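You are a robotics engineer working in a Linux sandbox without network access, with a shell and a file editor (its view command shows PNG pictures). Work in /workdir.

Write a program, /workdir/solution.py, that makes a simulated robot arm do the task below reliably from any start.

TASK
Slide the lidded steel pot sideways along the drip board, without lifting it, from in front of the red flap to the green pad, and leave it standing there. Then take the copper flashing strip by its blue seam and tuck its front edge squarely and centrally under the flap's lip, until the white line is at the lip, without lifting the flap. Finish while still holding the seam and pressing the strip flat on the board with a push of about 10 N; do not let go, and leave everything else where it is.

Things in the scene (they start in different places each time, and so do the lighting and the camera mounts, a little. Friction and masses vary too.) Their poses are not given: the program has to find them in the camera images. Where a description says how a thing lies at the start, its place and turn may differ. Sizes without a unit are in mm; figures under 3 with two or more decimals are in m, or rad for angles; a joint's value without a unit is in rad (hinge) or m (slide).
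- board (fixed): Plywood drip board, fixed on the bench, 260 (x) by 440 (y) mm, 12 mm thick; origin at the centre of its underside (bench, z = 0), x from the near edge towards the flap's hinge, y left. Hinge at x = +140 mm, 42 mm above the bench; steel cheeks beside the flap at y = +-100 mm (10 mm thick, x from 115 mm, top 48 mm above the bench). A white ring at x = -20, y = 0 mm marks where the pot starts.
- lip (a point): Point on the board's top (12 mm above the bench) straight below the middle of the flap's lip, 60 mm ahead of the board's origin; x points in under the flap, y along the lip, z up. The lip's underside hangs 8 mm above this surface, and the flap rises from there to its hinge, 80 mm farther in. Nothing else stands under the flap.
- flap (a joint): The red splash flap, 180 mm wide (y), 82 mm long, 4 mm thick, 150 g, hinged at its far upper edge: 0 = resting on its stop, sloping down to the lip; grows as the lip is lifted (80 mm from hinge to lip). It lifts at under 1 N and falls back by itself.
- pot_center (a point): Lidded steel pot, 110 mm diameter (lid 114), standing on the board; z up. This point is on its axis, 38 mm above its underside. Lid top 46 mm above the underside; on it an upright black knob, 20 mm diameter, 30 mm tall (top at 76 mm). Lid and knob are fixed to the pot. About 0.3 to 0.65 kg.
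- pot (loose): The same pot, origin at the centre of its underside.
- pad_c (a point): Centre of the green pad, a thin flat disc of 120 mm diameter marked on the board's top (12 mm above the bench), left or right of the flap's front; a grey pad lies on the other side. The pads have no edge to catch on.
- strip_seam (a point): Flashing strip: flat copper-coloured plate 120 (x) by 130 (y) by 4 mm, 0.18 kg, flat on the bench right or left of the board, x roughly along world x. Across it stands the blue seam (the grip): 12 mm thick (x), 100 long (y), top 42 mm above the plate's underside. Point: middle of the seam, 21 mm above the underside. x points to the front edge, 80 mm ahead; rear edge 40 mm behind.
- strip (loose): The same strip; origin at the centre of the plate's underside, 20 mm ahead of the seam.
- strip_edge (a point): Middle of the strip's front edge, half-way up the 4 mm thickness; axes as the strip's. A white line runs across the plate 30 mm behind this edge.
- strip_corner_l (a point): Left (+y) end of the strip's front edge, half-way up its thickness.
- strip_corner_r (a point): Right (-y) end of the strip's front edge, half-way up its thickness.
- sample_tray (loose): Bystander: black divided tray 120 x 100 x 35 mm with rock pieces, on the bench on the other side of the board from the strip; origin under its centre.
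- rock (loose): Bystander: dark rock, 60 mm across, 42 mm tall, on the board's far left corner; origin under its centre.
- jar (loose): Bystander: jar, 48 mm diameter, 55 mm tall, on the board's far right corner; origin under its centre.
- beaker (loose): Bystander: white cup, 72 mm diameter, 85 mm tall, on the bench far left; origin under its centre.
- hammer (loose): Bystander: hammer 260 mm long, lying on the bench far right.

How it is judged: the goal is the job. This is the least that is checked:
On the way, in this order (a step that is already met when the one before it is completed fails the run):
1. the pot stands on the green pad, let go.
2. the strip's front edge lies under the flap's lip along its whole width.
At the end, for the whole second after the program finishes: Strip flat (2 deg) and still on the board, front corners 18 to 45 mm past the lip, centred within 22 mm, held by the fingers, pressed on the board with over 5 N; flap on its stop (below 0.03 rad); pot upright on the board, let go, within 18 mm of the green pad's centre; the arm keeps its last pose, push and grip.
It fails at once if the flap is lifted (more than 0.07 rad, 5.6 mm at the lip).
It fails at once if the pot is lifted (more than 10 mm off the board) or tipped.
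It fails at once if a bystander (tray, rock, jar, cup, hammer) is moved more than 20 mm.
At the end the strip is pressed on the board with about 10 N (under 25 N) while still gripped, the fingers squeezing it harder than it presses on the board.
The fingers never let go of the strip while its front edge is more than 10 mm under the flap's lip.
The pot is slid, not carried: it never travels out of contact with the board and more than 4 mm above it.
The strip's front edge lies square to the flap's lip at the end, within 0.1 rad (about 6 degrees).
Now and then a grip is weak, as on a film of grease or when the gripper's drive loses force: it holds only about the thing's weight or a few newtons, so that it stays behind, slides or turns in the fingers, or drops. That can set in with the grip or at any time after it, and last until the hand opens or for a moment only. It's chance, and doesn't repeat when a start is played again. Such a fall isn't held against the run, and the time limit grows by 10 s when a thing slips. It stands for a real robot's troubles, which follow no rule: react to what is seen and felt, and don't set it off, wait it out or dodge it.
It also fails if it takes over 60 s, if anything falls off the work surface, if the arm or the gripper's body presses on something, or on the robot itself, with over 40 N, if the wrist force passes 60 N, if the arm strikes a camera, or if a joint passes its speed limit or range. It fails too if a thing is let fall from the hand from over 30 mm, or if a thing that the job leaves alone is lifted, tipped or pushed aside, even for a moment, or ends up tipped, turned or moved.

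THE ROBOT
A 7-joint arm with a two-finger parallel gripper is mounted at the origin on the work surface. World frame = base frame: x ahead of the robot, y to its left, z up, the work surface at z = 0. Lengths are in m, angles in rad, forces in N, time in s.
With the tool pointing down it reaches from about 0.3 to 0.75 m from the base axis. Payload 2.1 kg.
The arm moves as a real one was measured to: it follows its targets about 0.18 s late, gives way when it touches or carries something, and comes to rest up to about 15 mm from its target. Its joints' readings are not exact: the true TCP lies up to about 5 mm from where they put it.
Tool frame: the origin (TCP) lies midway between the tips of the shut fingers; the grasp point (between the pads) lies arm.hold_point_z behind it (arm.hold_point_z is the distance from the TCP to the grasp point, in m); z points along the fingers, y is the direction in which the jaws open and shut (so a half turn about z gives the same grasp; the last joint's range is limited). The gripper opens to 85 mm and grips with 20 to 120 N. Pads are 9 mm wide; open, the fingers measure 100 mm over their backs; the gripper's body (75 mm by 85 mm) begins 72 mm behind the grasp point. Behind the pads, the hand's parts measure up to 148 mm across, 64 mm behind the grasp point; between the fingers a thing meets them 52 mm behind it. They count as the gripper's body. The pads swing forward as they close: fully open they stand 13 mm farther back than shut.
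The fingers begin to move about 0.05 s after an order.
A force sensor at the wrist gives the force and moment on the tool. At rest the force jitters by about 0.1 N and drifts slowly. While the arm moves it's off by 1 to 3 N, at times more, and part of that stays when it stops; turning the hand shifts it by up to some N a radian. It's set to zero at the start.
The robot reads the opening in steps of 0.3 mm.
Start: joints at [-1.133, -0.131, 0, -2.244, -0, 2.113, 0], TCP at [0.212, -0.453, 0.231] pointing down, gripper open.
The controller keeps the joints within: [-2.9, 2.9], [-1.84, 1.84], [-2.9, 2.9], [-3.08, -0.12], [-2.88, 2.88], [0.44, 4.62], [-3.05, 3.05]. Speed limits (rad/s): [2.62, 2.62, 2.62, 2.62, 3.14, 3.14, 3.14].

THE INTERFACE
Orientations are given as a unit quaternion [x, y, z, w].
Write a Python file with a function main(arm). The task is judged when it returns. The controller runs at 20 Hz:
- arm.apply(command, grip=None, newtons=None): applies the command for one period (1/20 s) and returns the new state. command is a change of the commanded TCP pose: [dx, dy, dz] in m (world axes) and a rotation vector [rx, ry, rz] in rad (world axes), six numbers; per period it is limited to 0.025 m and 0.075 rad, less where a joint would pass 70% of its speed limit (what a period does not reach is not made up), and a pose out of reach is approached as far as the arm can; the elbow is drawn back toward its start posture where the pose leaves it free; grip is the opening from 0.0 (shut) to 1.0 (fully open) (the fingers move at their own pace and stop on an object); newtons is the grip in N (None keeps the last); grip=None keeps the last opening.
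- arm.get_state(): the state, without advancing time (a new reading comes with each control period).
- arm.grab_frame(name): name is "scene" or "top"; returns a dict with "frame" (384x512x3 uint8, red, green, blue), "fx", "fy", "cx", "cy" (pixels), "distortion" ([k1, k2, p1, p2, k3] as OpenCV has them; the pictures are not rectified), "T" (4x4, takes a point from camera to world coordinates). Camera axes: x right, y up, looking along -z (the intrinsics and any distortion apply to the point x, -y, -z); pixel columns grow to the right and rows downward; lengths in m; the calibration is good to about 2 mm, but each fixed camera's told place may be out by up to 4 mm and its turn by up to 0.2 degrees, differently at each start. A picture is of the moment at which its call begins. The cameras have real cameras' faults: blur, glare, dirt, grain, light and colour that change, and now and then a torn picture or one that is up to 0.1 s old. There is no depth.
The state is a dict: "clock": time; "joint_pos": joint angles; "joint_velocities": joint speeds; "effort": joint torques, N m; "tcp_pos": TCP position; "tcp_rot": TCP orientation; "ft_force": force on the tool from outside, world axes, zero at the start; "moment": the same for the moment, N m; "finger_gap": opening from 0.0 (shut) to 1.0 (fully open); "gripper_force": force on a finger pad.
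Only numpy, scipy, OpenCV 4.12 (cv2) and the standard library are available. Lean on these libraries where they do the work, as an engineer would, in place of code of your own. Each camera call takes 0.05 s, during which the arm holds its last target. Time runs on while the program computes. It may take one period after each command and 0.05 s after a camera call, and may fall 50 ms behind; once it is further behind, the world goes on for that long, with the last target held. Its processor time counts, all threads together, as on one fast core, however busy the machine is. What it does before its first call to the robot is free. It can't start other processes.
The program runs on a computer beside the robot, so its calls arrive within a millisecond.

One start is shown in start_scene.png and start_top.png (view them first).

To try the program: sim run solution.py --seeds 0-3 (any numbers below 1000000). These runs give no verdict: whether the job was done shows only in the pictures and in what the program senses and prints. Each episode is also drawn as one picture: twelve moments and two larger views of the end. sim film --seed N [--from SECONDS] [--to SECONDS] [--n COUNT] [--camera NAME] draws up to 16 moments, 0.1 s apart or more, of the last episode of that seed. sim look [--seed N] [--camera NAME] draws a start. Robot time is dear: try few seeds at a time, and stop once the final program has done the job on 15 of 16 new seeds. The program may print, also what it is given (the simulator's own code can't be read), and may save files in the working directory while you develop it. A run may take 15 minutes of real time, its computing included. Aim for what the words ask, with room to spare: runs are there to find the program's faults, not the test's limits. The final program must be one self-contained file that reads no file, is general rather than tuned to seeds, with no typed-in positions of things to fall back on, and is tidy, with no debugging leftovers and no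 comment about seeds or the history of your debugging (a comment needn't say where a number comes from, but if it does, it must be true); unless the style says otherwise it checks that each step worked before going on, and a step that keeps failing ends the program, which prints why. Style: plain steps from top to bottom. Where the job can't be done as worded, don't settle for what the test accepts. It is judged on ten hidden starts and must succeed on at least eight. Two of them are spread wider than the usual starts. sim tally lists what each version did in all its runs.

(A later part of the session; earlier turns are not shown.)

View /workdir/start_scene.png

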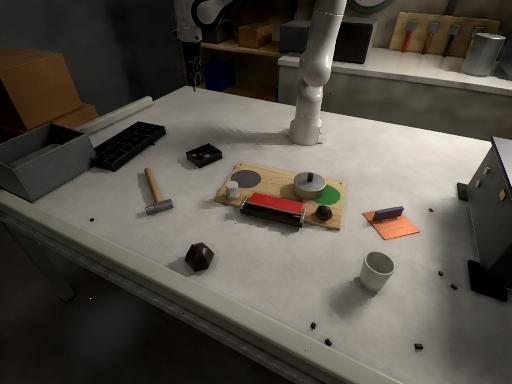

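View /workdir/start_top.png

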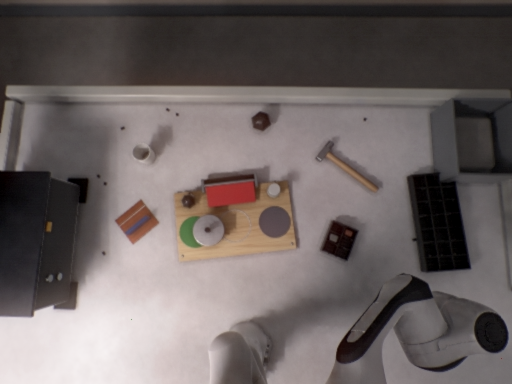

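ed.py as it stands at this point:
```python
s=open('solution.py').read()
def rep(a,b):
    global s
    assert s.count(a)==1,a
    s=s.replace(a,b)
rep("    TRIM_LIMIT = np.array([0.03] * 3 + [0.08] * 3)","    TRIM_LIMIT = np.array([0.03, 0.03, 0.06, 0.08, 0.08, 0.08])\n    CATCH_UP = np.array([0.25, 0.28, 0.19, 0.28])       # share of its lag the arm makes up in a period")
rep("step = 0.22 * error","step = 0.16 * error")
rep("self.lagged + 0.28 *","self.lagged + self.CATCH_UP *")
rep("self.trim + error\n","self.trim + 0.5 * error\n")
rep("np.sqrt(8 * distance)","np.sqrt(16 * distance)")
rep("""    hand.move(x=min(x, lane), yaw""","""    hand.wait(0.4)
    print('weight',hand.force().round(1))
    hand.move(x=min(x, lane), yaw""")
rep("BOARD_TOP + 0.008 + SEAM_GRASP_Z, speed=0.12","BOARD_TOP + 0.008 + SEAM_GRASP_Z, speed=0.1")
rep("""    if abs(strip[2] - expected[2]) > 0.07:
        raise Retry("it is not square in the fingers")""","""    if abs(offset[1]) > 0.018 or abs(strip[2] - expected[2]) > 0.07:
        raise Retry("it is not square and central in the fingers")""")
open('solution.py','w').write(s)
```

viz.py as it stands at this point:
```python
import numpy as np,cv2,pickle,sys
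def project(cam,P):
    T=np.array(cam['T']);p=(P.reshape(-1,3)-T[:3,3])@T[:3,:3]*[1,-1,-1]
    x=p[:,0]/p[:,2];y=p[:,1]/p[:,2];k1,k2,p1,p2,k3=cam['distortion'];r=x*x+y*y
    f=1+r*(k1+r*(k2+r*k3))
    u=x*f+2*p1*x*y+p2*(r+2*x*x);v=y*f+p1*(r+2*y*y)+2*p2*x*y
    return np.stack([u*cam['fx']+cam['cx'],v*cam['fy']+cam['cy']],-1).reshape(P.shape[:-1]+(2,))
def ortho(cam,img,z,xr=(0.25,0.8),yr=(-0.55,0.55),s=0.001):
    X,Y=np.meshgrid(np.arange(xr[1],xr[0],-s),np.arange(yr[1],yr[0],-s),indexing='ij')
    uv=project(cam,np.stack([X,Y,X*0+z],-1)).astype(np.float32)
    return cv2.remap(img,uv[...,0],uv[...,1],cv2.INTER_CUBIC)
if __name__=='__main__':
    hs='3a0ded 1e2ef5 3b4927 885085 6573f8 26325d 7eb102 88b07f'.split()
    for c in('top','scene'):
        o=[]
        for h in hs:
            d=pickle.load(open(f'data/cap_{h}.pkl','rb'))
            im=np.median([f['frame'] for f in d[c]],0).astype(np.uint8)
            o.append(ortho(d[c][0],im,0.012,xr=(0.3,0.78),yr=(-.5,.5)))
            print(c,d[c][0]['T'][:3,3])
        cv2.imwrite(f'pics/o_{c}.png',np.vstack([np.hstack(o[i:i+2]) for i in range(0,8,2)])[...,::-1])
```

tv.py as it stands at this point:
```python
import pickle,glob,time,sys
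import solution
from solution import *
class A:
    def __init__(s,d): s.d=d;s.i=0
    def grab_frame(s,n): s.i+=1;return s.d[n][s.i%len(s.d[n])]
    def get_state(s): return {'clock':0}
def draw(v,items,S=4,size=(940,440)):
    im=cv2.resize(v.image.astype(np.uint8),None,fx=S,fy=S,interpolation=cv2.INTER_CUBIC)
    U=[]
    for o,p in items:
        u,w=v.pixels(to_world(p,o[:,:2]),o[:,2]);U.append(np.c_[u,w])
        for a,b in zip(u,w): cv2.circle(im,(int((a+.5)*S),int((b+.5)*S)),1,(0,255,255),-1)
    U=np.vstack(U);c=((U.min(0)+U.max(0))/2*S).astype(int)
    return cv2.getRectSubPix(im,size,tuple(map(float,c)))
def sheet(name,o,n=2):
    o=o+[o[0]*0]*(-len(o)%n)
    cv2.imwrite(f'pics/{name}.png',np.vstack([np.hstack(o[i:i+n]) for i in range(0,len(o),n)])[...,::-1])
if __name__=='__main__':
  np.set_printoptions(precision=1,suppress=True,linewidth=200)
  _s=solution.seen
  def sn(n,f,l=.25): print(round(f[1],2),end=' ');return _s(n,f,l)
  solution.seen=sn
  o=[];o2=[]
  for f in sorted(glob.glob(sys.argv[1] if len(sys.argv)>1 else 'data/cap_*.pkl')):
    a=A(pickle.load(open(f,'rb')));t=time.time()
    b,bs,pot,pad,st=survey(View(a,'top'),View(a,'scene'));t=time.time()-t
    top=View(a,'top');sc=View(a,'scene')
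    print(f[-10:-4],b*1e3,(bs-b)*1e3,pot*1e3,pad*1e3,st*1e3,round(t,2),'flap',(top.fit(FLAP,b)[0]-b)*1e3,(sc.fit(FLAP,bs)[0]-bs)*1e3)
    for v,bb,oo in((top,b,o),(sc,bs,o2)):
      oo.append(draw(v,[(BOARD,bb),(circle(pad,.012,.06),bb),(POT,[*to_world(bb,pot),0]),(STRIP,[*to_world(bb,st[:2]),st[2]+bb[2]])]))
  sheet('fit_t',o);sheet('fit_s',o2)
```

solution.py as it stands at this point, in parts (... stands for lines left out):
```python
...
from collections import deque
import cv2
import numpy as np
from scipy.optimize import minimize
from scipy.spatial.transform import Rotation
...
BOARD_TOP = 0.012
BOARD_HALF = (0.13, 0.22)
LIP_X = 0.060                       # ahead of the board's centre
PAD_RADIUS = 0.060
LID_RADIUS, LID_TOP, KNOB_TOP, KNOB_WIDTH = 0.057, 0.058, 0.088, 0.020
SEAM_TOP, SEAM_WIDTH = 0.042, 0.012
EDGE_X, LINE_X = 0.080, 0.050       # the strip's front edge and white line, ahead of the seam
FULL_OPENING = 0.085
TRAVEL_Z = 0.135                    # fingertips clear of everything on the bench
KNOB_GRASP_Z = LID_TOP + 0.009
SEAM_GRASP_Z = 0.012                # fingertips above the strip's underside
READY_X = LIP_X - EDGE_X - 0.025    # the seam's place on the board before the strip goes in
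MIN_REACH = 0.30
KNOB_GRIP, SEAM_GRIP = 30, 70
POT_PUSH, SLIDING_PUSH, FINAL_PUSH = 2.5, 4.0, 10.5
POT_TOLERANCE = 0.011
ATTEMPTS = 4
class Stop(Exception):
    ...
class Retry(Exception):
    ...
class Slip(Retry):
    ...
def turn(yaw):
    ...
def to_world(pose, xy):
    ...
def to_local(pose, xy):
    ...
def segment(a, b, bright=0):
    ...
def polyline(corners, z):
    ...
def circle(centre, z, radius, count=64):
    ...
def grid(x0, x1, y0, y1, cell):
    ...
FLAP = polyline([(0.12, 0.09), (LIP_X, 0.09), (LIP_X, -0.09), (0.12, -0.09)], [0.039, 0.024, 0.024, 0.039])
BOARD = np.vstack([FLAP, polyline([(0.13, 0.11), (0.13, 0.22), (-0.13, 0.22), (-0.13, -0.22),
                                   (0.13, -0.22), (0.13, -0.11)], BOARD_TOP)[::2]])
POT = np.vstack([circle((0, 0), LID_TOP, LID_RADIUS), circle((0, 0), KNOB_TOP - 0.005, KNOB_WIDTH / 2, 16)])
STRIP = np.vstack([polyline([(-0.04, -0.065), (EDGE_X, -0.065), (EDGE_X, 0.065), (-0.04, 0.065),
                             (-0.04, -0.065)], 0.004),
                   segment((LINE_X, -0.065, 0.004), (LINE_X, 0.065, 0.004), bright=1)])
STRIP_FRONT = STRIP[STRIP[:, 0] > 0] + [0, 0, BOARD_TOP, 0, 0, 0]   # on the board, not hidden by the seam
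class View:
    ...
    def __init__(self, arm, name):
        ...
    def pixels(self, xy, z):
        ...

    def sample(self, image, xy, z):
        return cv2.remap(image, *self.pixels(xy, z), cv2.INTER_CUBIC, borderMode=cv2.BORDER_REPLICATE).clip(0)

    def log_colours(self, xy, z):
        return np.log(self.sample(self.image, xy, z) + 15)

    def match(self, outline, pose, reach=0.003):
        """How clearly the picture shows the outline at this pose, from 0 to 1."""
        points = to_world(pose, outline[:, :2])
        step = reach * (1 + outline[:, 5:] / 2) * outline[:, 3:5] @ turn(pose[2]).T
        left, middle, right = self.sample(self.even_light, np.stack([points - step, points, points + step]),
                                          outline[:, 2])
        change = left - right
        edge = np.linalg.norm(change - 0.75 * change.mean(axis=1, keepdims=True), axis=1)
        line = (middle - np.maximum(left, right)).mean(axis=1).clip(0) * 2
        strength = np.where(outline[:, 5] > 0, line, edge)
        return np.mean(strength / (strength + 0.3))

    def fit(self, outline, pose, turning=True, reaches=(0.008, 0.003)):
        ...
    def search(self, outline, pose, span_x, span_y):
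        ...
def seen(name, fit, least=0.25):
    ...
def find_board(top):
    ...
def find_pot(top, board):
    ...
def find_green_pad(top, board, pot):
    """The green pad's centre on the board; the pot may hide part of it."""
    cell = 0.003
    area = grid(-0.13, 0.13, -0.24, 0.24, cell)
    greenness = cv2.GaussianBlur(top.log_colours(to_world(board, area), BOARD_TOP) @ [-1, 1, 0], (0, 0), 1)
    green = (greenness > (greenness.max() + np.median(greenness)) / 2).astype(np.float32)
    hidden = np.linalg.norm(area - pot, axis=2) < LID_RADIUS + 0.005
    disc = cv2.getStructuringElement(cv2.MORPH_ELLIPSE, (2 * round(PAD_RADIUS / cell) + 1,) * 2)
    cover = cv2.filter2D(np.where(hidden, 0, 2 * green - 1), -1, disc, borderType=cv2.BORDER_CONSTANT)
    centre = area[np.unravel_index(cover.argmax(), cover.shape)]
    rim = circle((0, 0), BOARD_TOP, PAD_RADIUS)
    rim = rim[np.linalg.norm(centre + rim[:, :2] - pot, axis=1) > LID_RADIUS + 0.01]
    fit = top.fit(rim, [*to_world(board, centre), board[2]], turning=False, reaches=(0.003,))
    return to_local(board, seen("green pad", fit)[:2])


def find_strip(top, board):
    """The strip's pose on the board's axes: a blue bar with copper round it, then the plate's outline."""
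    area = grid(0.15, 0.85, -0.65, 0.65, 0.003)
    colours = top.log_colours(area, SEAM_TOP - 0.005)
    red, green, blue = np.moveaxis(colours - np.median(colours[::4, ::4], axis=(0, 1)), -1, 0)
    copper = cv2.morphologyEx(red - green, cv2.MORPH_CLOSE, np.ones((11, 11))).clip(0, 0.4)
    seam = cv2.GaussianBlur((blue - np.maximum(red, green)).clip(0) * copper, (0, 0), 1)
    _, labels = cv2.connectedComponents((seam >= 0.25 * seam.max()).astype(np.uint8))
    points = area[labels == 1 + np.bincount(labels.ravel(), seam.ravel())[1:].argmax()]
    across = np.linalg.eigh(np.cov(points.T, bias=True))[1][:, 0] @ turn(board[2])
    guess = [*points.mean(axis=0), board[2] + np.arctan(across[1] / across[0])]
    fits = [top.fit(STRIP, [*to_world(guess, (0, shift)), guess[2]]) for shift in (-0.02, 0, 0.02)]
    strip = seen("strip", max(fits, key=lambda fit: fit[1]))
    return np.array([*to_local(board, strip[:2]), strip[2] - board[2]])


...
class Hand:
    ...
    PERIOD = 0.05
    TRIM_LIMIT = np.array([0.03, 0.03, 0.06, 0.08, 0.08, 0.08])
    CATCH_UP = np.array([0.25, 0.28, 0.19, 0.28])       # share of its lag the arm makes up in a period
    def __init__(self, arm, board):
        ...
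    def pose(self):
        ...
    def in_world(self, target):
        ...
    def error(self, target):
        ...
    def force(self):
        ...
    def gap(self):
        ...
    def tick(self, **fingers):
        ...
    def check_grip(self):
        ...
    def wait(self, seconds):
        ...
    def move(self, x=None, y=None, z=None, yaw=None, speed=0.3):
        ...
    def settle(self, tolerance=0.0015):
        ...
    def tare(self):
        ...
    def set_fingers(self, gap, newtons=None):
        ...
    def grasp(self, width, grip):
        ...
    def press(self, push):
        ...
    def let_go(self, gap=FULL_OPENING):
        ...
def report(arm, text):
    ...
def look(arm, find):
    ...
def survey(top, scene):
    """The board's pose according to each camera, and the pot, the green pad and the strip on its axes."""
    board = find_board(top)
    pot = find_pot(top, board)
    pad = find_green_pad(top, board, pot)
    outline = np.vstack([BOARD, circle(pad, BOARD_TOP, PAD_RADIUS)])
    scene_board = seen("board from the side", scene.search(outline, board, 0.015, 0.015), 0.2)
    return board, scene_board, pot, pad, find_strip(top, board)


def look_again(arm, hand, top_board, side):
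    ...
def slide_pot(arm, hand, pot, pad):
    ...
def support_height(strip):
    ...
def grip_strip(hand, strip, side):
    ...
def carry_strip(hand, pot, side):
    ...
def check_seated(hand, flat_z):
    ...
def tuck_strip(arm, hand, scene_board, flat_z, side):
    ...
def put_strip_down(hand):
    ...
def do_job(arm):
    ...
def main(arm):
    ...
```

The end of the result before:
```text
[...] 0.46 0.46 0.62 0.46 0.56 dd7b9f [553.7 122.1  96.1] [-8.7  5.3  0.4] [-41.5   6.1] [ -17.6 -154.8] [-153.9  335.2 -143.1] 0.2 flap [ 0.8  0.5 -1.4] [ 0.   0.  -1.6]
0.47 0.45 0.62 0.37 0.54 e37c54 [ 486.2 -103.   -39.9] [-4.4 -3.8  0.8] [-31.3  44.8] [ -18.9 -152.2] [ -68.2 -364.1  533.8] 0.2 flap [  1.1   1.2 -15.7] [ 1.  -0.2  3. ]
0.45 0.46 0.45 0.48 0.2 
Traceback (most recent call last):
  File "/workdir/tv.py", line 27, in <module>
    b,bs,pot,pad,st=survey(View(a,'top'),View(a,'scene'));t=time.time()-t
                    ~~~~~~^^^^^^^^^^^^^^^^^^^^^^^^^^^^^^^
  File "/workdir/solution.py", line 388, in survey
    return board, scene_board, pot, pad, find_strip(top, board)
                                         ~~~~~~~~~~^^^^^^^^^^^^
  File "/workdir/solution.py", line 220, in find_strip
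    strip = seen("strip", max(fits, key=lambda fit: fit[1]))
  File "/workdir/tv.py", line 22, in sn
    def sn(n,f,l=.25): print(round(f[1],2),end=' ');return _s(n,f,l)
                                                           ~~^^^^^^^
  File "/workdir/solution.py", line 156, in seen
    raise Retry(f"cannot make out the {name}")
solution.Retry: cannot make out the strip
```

```bash
cd /workdir; sed -i 's/return _s(n,f,l)/return f[0]/' tv.py; python3 tv.py 'data/cap_[e-f]*' ; python3 - <<'E'
from tv import *
o=[]
for h in 'e4f598 7387cb 531eb1 87b5fa'.split():
    a=A(pickle.load(open(f'data/cap_{h}.pkl','rb')))
    o.append(cv2.resize(View(a,'top').image.astype(np.uint8),None,fx=1.8,fy=1.8,interpolation=cv2.INTER_CUBIC))
sheet('x',o)
E
```

View /workdir/pics/x.png

```text
0.47 0.45 0.62 0.37 0.54 e37c54 [ 486.2 -103.   -39.9] [-4.4 -3.8  0.8] [-31.3  44.8] [ -18.9 -152.2] [ -68.2 -364.1  533.8] 0.21 flap [  1.1   1.2 -15.7] [ 1.  -0.2  3. ]
0.45 0.46 0.45 0.48 0.2 e4f598 [ 570.   -28.8 -126.3] [-4.7 -5.  -6.3] [-33.9  37.2] [ -22.9 -153.1] [  73.5 -603.6 1850. ] 0.2 flap [ 1.6 -0.6  4.1] [ 0.3 -1.9  4.9]
0.47 0.46 0.57 0.42 0.49 e95778 [ 458.8  114.3 -126.9] [ 2.5 -3.1 -6.5] [-20.1 -97.4] [ -12.6 -155.5] [-146.5  320.1  221.9] 0.21 flap [  1.7   1.8 -18. ] [ 0.3 -0.   9.9]
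0.49 0.52 0.58 0.44 0.57 ea83d9 [ 491.3   14.  -181.1] [-1.1  6.4 -4.2] [-35.  120.1] [-10.4 155. ] [ -64.7 -434.8  -63.2] 0.21 flap [ 1.3 -0.7  4.8] [ 0.   0.7 -7.6]
0.51 0.52 0.63 0.43 0.54 f66520 [518.   45.9 -37.2] [ 1.9  2.6 -0.8] [ -35.6 -105.3] [-28.4 156.1] [-127.3 -493.5  -11.6] 0.21 flap [ 1.6 -0.5 -0.3] [ 0.2  3.6 -3.6]
0.49 0.48 0.61 0.47 0.51 ff246a [551.6  19.8 163.5] [-6.2 -3.4 -0.9] [-39.4 -39.8] [ -15.  -156.7] [-203.  -340.9 -389.8] 0.21 flap [ 1.   0.2 -6.5] [ -2.9   2.  -31.2]
```

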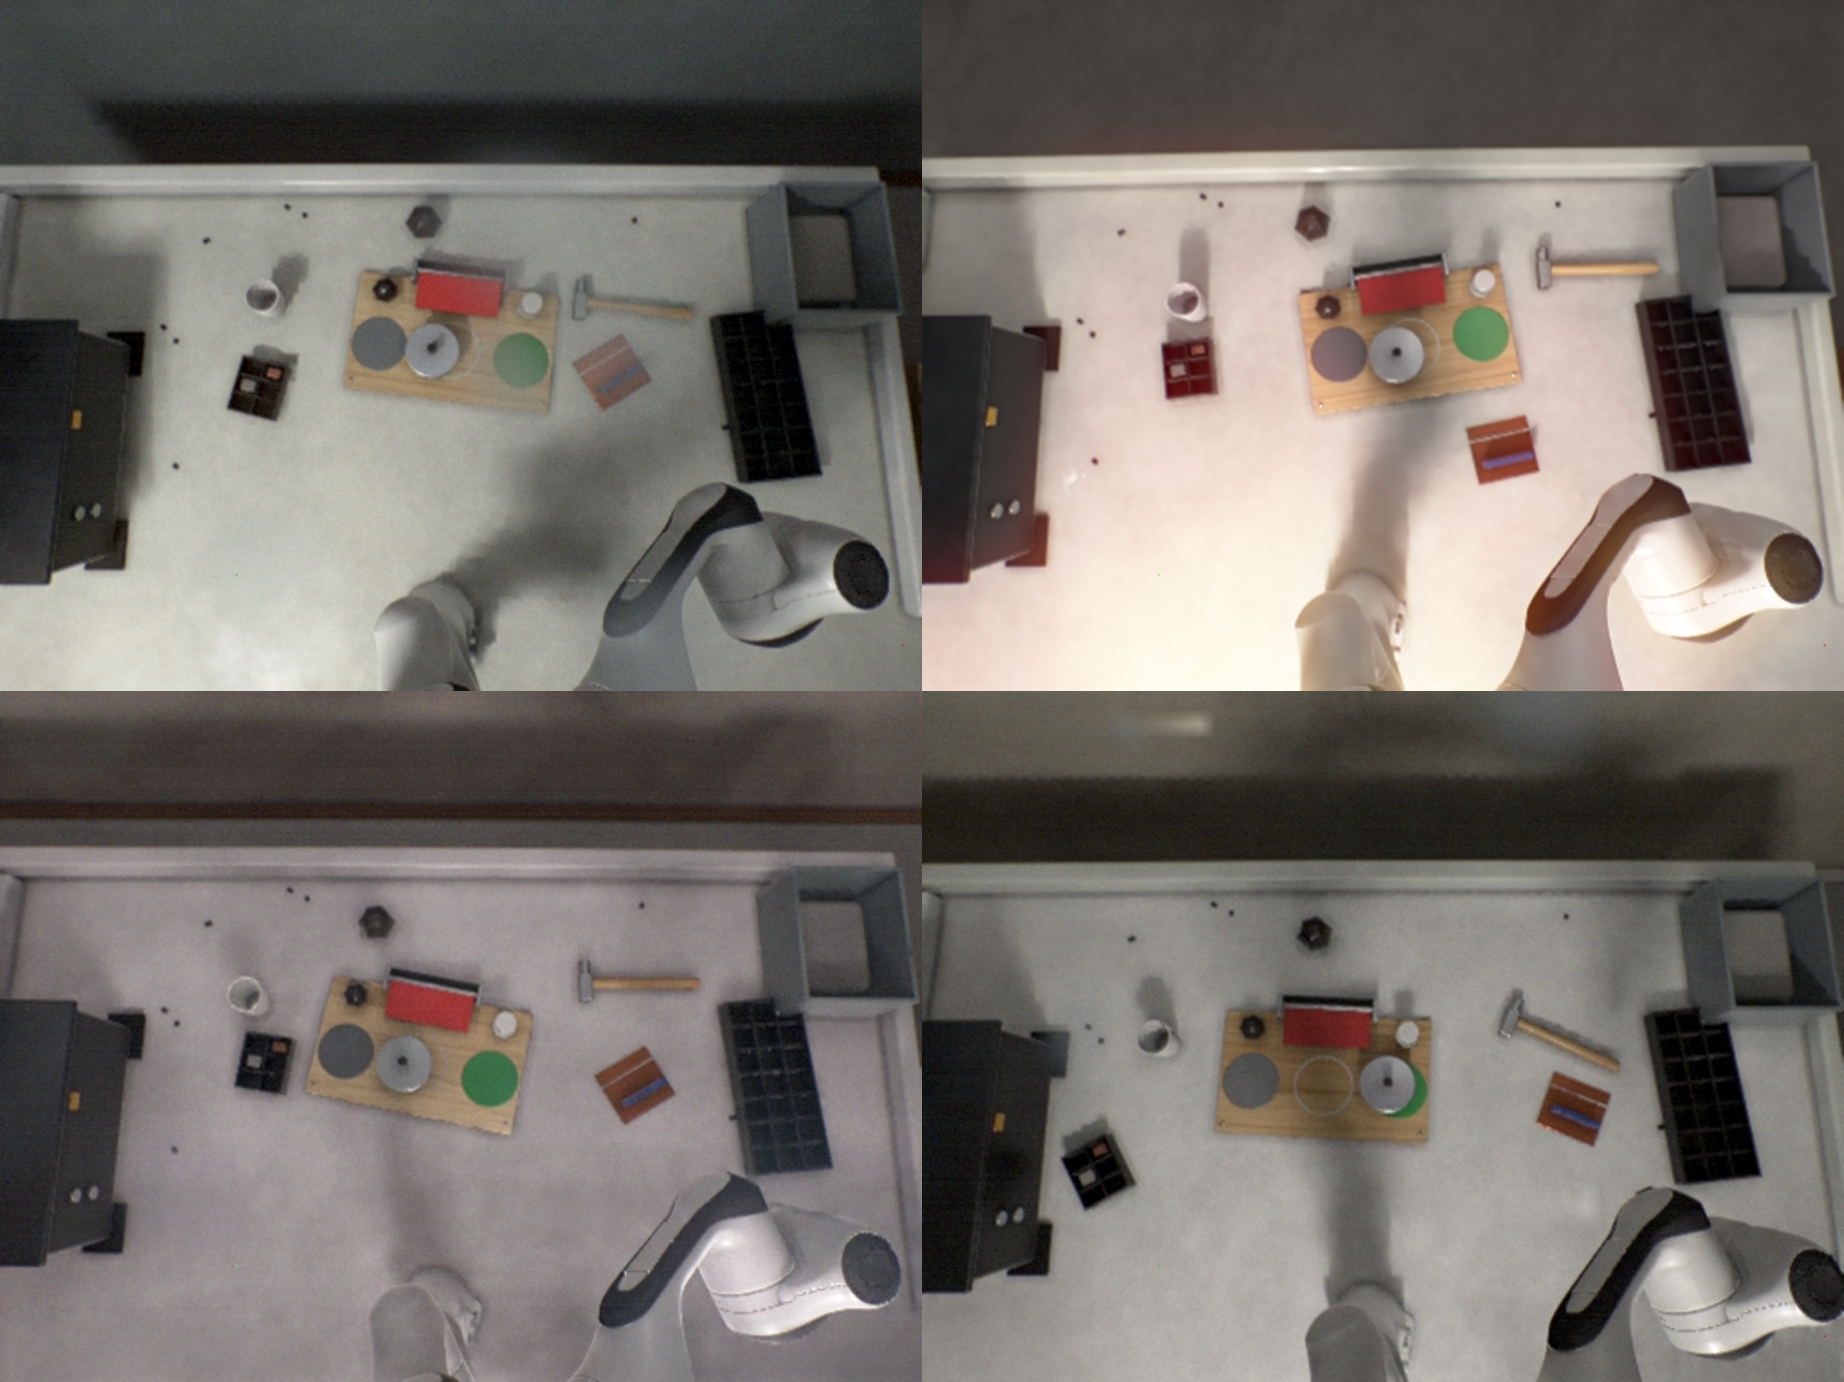

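```bash
cd /workdir; cat > ed.py <<'E'
s=open('solution.py').read()
def rep(a,b):
    global s
    assert s.count(a)==1,a
    s=s.replace(a,b)
rep('''    def match(self''','''    def tints(self, xy, z):
        """Logarithms of red, green and blue, relative to the bench's colour."""
        bench = np.median(self.log_colours(grid(0.15, 0.85, -0.6, 0.6, 0.02), 0.0), axis=(0, 1))
        return np.moveaxis(self.log_colours(xy, z) - bench, -1, 0)

    def match(self''')
rep('''    greenness = cv2.GaussianBlur(top.log_colours(to_world(board, area), BOARD_TOP) @ [-1, 1, 0], (0, 0), 1)
    green = (greenness > (greenness.max() + np.median(greenness)) / 2).astype(np.float32)
''','''    red, green, blue = top.tints(to_world(board, area), BOARD_TOP)
    greenness = cv2.GaussianBlur(green - np.maximum(red, blue), (0, 0), 1)
    votes = np.clip(greenness / 0.04 - 1, -1, 1)
''')
rep("np.where(hidden, 0, 2 * green - 1)","np.where(hidden, 0, votes)")
rep("area = grid(-0.13, 0.13, -0.24, 0.24, cell)","area = grid(-0.15, 0.15, -0.27, 0.27, cell)")
rep('''    cover = cv2.filter2D(np.where(hidden, 0, votes), -1, disc, borderType=cv2.BORDER_CONSTANT)
''','''    cover = cv2.filter2D(np.where(hidden, 0, votes), -1, disc)
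    cover[cv2.filter2D((votes > 0).astype(np.float32), -1, disc) < 40] = -np.inf     # the lid is not a pad
''')
rep('''turning=False, reaches=(0.003,))
    return to_local(board, seen("green''','''turning=False, reaches=(0.005, 0.003))
    return to_local(board, seen("green''')
a=s.index("    colours = top.log_colours(area, SEAM");b=s.index("    return np.array([*to_local(board, strip")
s=s[:a]+'''    red, green, blue = top.tints(area, SEAM_TOP - 0.005)
    copper = cv2.morphologyEx(cv2.GaussianBlur(red - green, (0, 0), 1), cv2.MORPH_CLOSE, np.ones((11, 11)))
    bars = cv2.morphologyEx(cv2.GaussianBlur(blue - red, (0, 0), 1), cv2.MORPH_TOPHAT, np.ones((9, 9)))
    seams = cv2.GaussianBlur(bars * copper.clip(0, 0.3) * (blue > green), (0, 0), 1)
    fits = []
    for _ in range(6):
        peak = np.unravel_index(seams.argmax(), seams.shape)
        _, labels = cv2.connectedComponents((seams >= 0.3 * seams[peak]).astype(np.uint8))
        blob = labels == labels[peak]
        seams[cv2.dilate(blob.astype(np.uint8), np.ones((5, 5))) > 0] = 0
        across = np.linalg.eigh(np.cov(area[blob].T, bias=True))[1][:, 0] @ turn(board[2])
        guess = [*area[blob].mean(axis=0), board[2] + np.arctan(across[1] / across[0])]
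        fits += [top.fit(STRIP, [*to_world(guess, (0, shift)), guess[2]]) for shift in (0, -0.02, 0.02)]
        if max(quality for _, quality in fits) > 0.42:
            break
    strip = seen("strip", max(fits, key=lambda fit: fit[1]))
'''+s[b:]
rep("board, 0.015, 0.015)","board, 0.021, 0.021)")
open('solution.py','w').write(s)
E
python3 ed.py; mv data/old/* data/; python3 tv.py | cut -c1-140; cat > sm.py <<'E'
from tv import *
np.set_printoptions(precision=1,suppress=True,linewidth=200)
rng=np.random.default_rng(0);n=bad=0
for f in sorted(glob.glob('data/cap_*.pkl')):
    d=pickle.load(open(f,'rb'));a=A(d);top=View(a,'top');sc=View(a,'scene');r0=survey(top,sc);b=r0[0]
    for name,xy in (('pot',r0[2]),('pad',r0[3]),('strip',r0[4][:2]),('flap',(.08,0))):
        u,v=top.pixels(to_world(b,np.array([xy])+rng.normal(0,.025,2)),.012)
        Y,X=np.mgrid[:384,:512];al=(.65*np.exp(-((X-u)**2+(Y-v)**2)/2/rng.uniform(15,35)**2))[...,None]
        col=np.median(top.image[150:300,100:400],axis=(0,1))*.9
        e={'top':[dict(x,frame=(x['frame']*(1-al)+al*col+rng.normal(0,3,(384,512,3))*al).clip(0,255).astype(np.uint8)) for x in d['top']]}
        n+=1
        try:
            r=survey(View(A(e),'top'),sc);er=[np.abs((p-q)*[1,1,.15][:len(p)]).max()*1e3 for p,q in zip(r,r0)]
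            if max(er)>4:bad+=1;print(f,name,np.array(er))
        except Retry as t: bad+=1;print(f,name,t)
print(bad,n)
E
python3 sm.py
```

```text
0.43 0.44 0.6 0.37 0.52 03818d [481.7  43.2 127.7] [ 3.7 -4.6 -1.3] [-35.9  25.1] [-30.3 150.8] [-166.4 -433.7  -84.7] 0.22 flap [ 0.2  0.9 
0.5 0.5 0.61 0.4 0.52 146575 [513.6  59.1  45. ] [-5.2  0.  -5.2] [-31.1  97.3] [-19.8 158.7] [ -25.  -326.2  -10.5] 0.22 flap [ 1.5  2.2 -7
0.49 0.44 0.58 0.51 0.51 1e2ef5 [473.9 111.8 179.3] [ 6.7 -5.8 -0.9] [-21.7  -7.3] [-25.  152.1] [-61.4 331.4 -71.1] 0.23 flap [ 0.1  0.5 -3
0.45 0.46 0.63 0.42 0.47 2192e2 [ 565.4  -42.5 -123. ] [6.2 1.3 2.8] [-27.7  16.4] [-14.8 153.7] [-183.8  420.3   -6. ] 0.21 flap [ 1.3 -0.1
0.47 0.43 0.62 0.44 0.55 227735 [506.1  50.2 191.3] [-1.4  6.3 -5.3] [-40.7   0.4] [ -10.7 -153.5] [-183.4 -435.2  -93.8] 0.21 flap [ 1.3 -0
0.44 0.5 0.57 0.45 0.58 244ad5 [563.8 -83.2  67.1] [ -1.    1.7 -10.6] [-46.5 -83.2] [ -22.8 -150. ] [ -81.   430.2 -753.2] 0.21 flap [  1. 
0.46 0.48 0.58 0.52 0.56 26325d [458.5 123.6 -88.7] [ 0.2 -2.3  3.1] [-41.8  -8.1] [-29.2 152.3] [ -39.2 -433.4  520.8] 0.24 flap [0.5 0.1 1
0.49 0.48 0.62 0.39 0.56 2b3919 [507.3 -12.7  93.3] [5.7 3.2 2.7] [-43.4 -17.4] [ -10.1 -155.1] [ -50.6  367.7 -469.1] 0.22 flap [ 0.2  0.9 
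0.47 0.47 0.62 0.42 0.55 2bc1cb [ 498.9  109.3 -141.6] [-2.9 -8.1 -3.4] [-32.5  78. ] [ -30.2 -152.6] [ -98.5 -450.8  127.5] 0.21 flap [ 0.9
0.43 0.45 0.59 0.32 0.56 3125d7 [ 535.7   26.3 -115.5] [ 1.8 -0.2  5.4] [-21.4 -28.5] [-18.6 150.4] [-121.3  367.6  729.4] 0.21 flap [1.5 0.
0.49 0.49 0.64 0.49 0.56 314dd4 [541.9  24.9  80.9] [0.1 6.9 5.5] [-32.6  12.4] [-17.4 153.7] [-138.5  311.9   34.3] 0.21 flap [1.2 0.2 0. ]
0.44 0.47 0.62 0.41 0.57 3a0ded [ 470.8   67.5 -198. ] [-9.9 -3.4 -3.1] [-45.3 -24.3] [ -15.2 -153.3] [ -43.4 -346.6 -276.3] 0.22 flap [ 0.9
0.49 0.49 0.64 0.47 0.57 3b4927 [ 531.2  -84.6 -167.7] [-1.9  2.3  9.9] [-30.5  68. ] [-18.7 156. ] [ -36.6 -315.5   21.1] 0.22 flap [ 1.2 -
0.46 0.46 0.61 0.45 0.56 3ca378 [441.5  56.2 -63.2] [ 1.3  9.3 -7.5] [-22.3   7. ] [-17.8 151.2] [-99.3 334.8  25.6] 0.21 flap [ 0.4 -0.   0
0.48 0.49 0.62 0.44 0.53 42bafd [572.4  57.9  35.5] [3.5 0.3 6.3] [ -31.8 -104.3] [-24.  157.4] [ -91.6 -322.   -63.2] 0.21 flap [  1.3   1.
0.51 0.46 0.64 0.48 0.53 531eb1 [ 511.5   43.  -193.7] [ 1.3 -6.8  0.4] [-34.8  21.9] [ -25.2 -155.3] [   9.5 -472.2  730.3] 0.21 flap [ 1.2
0.48 0.51 0.64 0.44 0.56 590f3c [523.6  85.1 -58.2] [-3.9  1.4 -7.1] [-31.  60.] [-25.2 151.2] [-154.8  358.1  291.9] 0.21 flap [ 0.6  1.1 -
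0.48 0.46 0.63 0.48 0.47 6573f8 [ 470.    99.5 -171.9] [-1.2 -0.8  2.6] [-30.9  26.9] [ -26.8 -150.9] [ -46.6 -498.    33. ] 0.22 flap [ 2.2
0.49 0.48 0.68 0.48 0.52 6a69f2 [475.5  37.9  59.7] [-1.   5.7 -1.9] [-42.1 -33.3] [-14.5 150.9] [-68.1 427.2 229.8] 0.22 flap [ 0.8  0.7 -3
0.48 0.51 0.61 0.39 0.57 6f035f [ 451.8   20.9 -137.5] [9.5 1.2 0.4] [ -20.5 -111.8] [ -19.  -152.5] [-174.8  321.8  251.7] 0.22 flap [ 0.7 
0.48 0.51 0.6 0.47 0.53 708aec [478.4 -26.5 -16.5] [-1.9 -0.6  5.6] [-31.2 -75.2] [ -26.7 -155.5] [-149.9 -329.9 -344.7] 0.23 flap [ 1.  -1.
0.49 0.49 0.63 0.5 0.55 7387cb [ 551.8 -101.5  144.4] [  1.5 -11.7   0.2] [-37.6  34.6] [ -16.6 -152.4] [-282.9 -154.9   58.4] 0.22 flap [ 1
0.48 0.49 0.64 0.48 0.56 73b006 [ 483.1   12.2 -150.8] [ 4.6 -0.3  2.2] [-44.2 -22.1] [ -22.2 -152.6] [ -44.5 -480.1  519.2] 0.23 flap [ 0.6
0.48 0.5 0.58 0.38 0.54 73ccb9 [499.3 -62.5  28. ] [4.9 6.9 8. ] [-39.2 128.1] [-18.2 156.6] [-153.5 -381.6 -268.5] 0.22 flap [ 1.3  0.5 -3.
0.42 0.46 0.5 0.43 0.48 7d3356 [479.9 -85.  178.1] [ 1.3 -0.3 -0.7] [-36.7 -80.7] [ -20.2 -156.1] [-95.3 430.  312.7] 0.21 flap [ 0.  -0.2 -
0.52 0.54 0.66 0.49 0.54 7eb102 [477.6 -71.1 -43. ] [ 3.6  1.1 -6.2] [ -22.8 -109.1] [-10.8 155.7] [ -81.3 -388.7  154.4] 0.21 flap [ 0.5 -0
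0.46 0.44 0.62 0.41 0.52 85a9a0 [516.2  39.2  -2.7] [13.3  5.5 -2.2] [-30.7 -32.4] [ -14.9 -157.3] [-112.9  397.4  106.6] 0.21 flap [  1.8  
0.5 0.54 0.58 0.4 0.57 87b5fa [491.3  91.7 -65. ] [-0.7 -4.9  3.1] [ -15.5 -132.1] [ -21. -157.] [ -58.6 -520.8 -332. ] 0.22 flap [ 1.1 -0.1
0.47 0.47 0.63 0.41 0.54 885085 [519.6  65.7  29.8] [ 0.8  2.8 -7.4] [-47.7 -42.4] [-28.3 153.3] [-158.4 -494.4  187.5] 0.22 flap [ 0.5  1. 
0.49 0.47 0.66 0.49 0.54 88b07f [ 566.1  112.  -110.3] [-0.6  1.5 -5.8] [-30.3  42.9] [ -13.  -151.8] [-215.9  315.7  419.9] 0.22 flap [ 1.8
0.46 0.44 0.58 0.49 0.55 a7804c [570.1  17.8  -0.3] [-12.3 -11.    2.4] [-28.6  45.9] [ -19.3 -152.9] [-171.1 -324.1 -123.9] 0.21 flap [0.8 
0.45 0.47 0.63 0.52 0.56 a8f0fd [510.7  40.9 -79.8] [-4.7 -4.8  7.7] [-58.7   9.1] [-17.1 153.9] [-113.8  353.4  621.2] 0.2 flap [ 1.5  0.9 
0.47 0.5 0.62 0.46 0.55 bf77a9 [472.1 -56.5 159.1] [ 5.1 -4.6 -7.1] [-13.6 -18.1] [ -22.9 -150.4] [-145.4 -398.1 -278.8] 0.21 flap [1.2 0.  
0.46 0.46 0.62 0.46 0.56 dd7b9f [553.7 122.1  96.1] [-8.7  5.2 -0.1] [-41.5   6.1] [ -17.6 -154.8] [-153.8  335.2 -144.1] 0.21 flap [ 0.8  0
0.47 0.45 0.62 0.37 0.54 e37c54 [ 486.2 -103.   -39.9] [-4.5 -3.8  0.7] [-31.3  44.8] [ -18.9 -152.1] [ -68.3 -364.   534.2] 0.21 flap [  1.
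0.45 0.46 0.45 0.48 0.41 e4f598 [ 570.   -28.8 -126.3] [-4.5 -4.9 -6.7] [-33.9  37.2] [ -23.  -153.3] [ -38.7 -365.   658.7] 0.4 flap [ 1.6 
0.47 0.46 0.56 0.42 0.49 e95778 [ 458.8  114.3 -126.9] [ 2.6 -3.4 -4.1] [-20.1 -97.4] [ -12.6 -155.3] [-146.5  320.   224.6] 0.21 flap [  1.
0.49 0.52 0.57 0.44 0.57 ea83d9 [ 491.3   14.  -181.1] [-1.3  6.3 -0.8] [-35.  120.1] [-10.8 155.5] [ -64.8 -434.6  -64.4] 0.21 flap [ 1.3 -
0.51 0.52 0.63 0.43 0.55 f66520 [518.   45.9 -37.2] [ 2.1  2.7 -0.1] [ -35.6 -105.3] [-28.3 155.9] [-127.3 -493.5  -10.7] 0.21 flap [ 1.6 -0
0.49 0.48 0.6 0.47 0.51 ff246a [551.6  19.8 163.5] [-6.1 -3.2 -0.2] [-39.4 -39.8] [ -14.9 -156.7] [-203.1 -341.2 -389.5] 0.21 flap [ 1.   0.
data/cap_03818d.pkl pot [  0.2   0.1 116.6   0.3   0.5]
data/cap_03818d.pkl strip [  0.1   0.2   0.1   0.1 407.8]
data/cap_146575.pkl strip [  0.3   0.2   0.2   0.3 303.1]
data/cap_1e2ef5.pkl pot cannot make out the pot
data/cap_2192e2.pkl strip [  0.4   0.3   0.4   0.3 448.5]
data/cap_227735.pkl pot cannot make out the pot
data/cap_227735.pkl strip [  0.2   0.1   0.3   0.1 409.2]
data/cap_244ad5.pkl pot [  0.3   0.3 243.3   0.8   0.5]
data/cap_244ad5.pkl pad [  0.4   0.2 243.6   0.8   0.3]
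data/cap_26325d.pkl pot cannot make out the pot
data/cap_2b3919.pkl pot cannot make out the pot
data/cap_2b3919.pkl strip [  0.1   0.2   0.1   0.2 393.8]
data/cap_2bc1cb.pkl pot [ 0.2  0.2 96.9  0.   0.5]
data/cap_3125d7.pkl pot cannot make out the pot
data/cap_3125d7.pkl strip [  0.1   0.1   0.1   0.3 337.8]
data/cap_3125d7.pkl flap cannot make out the pot
data/cap_314dd4.pkl pot cannot make out the pot
data/cap_314dd4.pkl flap cannot make out the pot
data/cap_3b4927.pkl pot [  0.7   0.2 332.5   1.3   0.7]
data/cap_3b4927.pkl pad [  0.2   0.2 333.3   0.5   0.5]
data/cap_3b4927.pkl flap [  0.5   0.2 334.5   0.6   0.3]
data/cap_42bafd.pkl pot cannot make out the pot
data/cap_531eb1.pkl pot [  0.3   0.1 117.7   0.1   0.2]
data/cap_531eb1.pkl strip [  0.2   0.2   0.2   0.3 446. ]
data/cap_590f3c.pkl strip [  0.1   0.2   0.    0.1 382.3]
data/cap_6573f8.pkl strip [  0.3   0.2   0.2   0.4 237.6]
data/cap_6a69f2.pkl pot [  0.3   0.3 178.7   0.3   0.7]
data/cap_6f035f.pkl pot [  0.2   0.1 193.2   1.2   0.4]
data/cap_6f035f.pkl pad [  0.2   0.2 127.9   0.3   0.3]
data/cap_6f035f.pkl strip [  0.2   0.2   0.2   0.1 293.5]
data/cap_708aec.pkl pot cannot make out the pot
data/cap_708aec.pkl pad cannot make out the pot
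data/cap_7387cb.pkl pot cannot make out the pot
data/cap_7387cb.pkl strip [  0.2   0.5   0.2   0.3 396.2]
data/cap_73b006.pkl pot cannot make out the pot
Traceback (most recent call last):
  File "/workdir/sm.py", line 13, in <module>
    r=survey(View(A(e),'top'),sc);er=[np.abs((p-q)*[1,1,.15][:len(p)]).max()*1e3 for p,q in zip(r,r0)]
  File "/workdir/solution.py", line 398, in survey
    pad = find_green_pad(top, board, pot)
  File "/workdir/solution.py", line 211, in find_green_pad
    fit = top.fit(rim, [*to_world(board, centre), board[2]], turning=False, reaches=(0.005, 0.003))
  File "/workdir/solution.py", line 143, in fit
    axes = np.diag([1, 1, 1 / np.abs(outline[:, :2]).max()])[:3 if turning else 2]
                              ~~~~~~~~~~~~~~~~~~~~~~~~~~^^
ValueError: zero-size array to reduction operation maximum which has no identity
```

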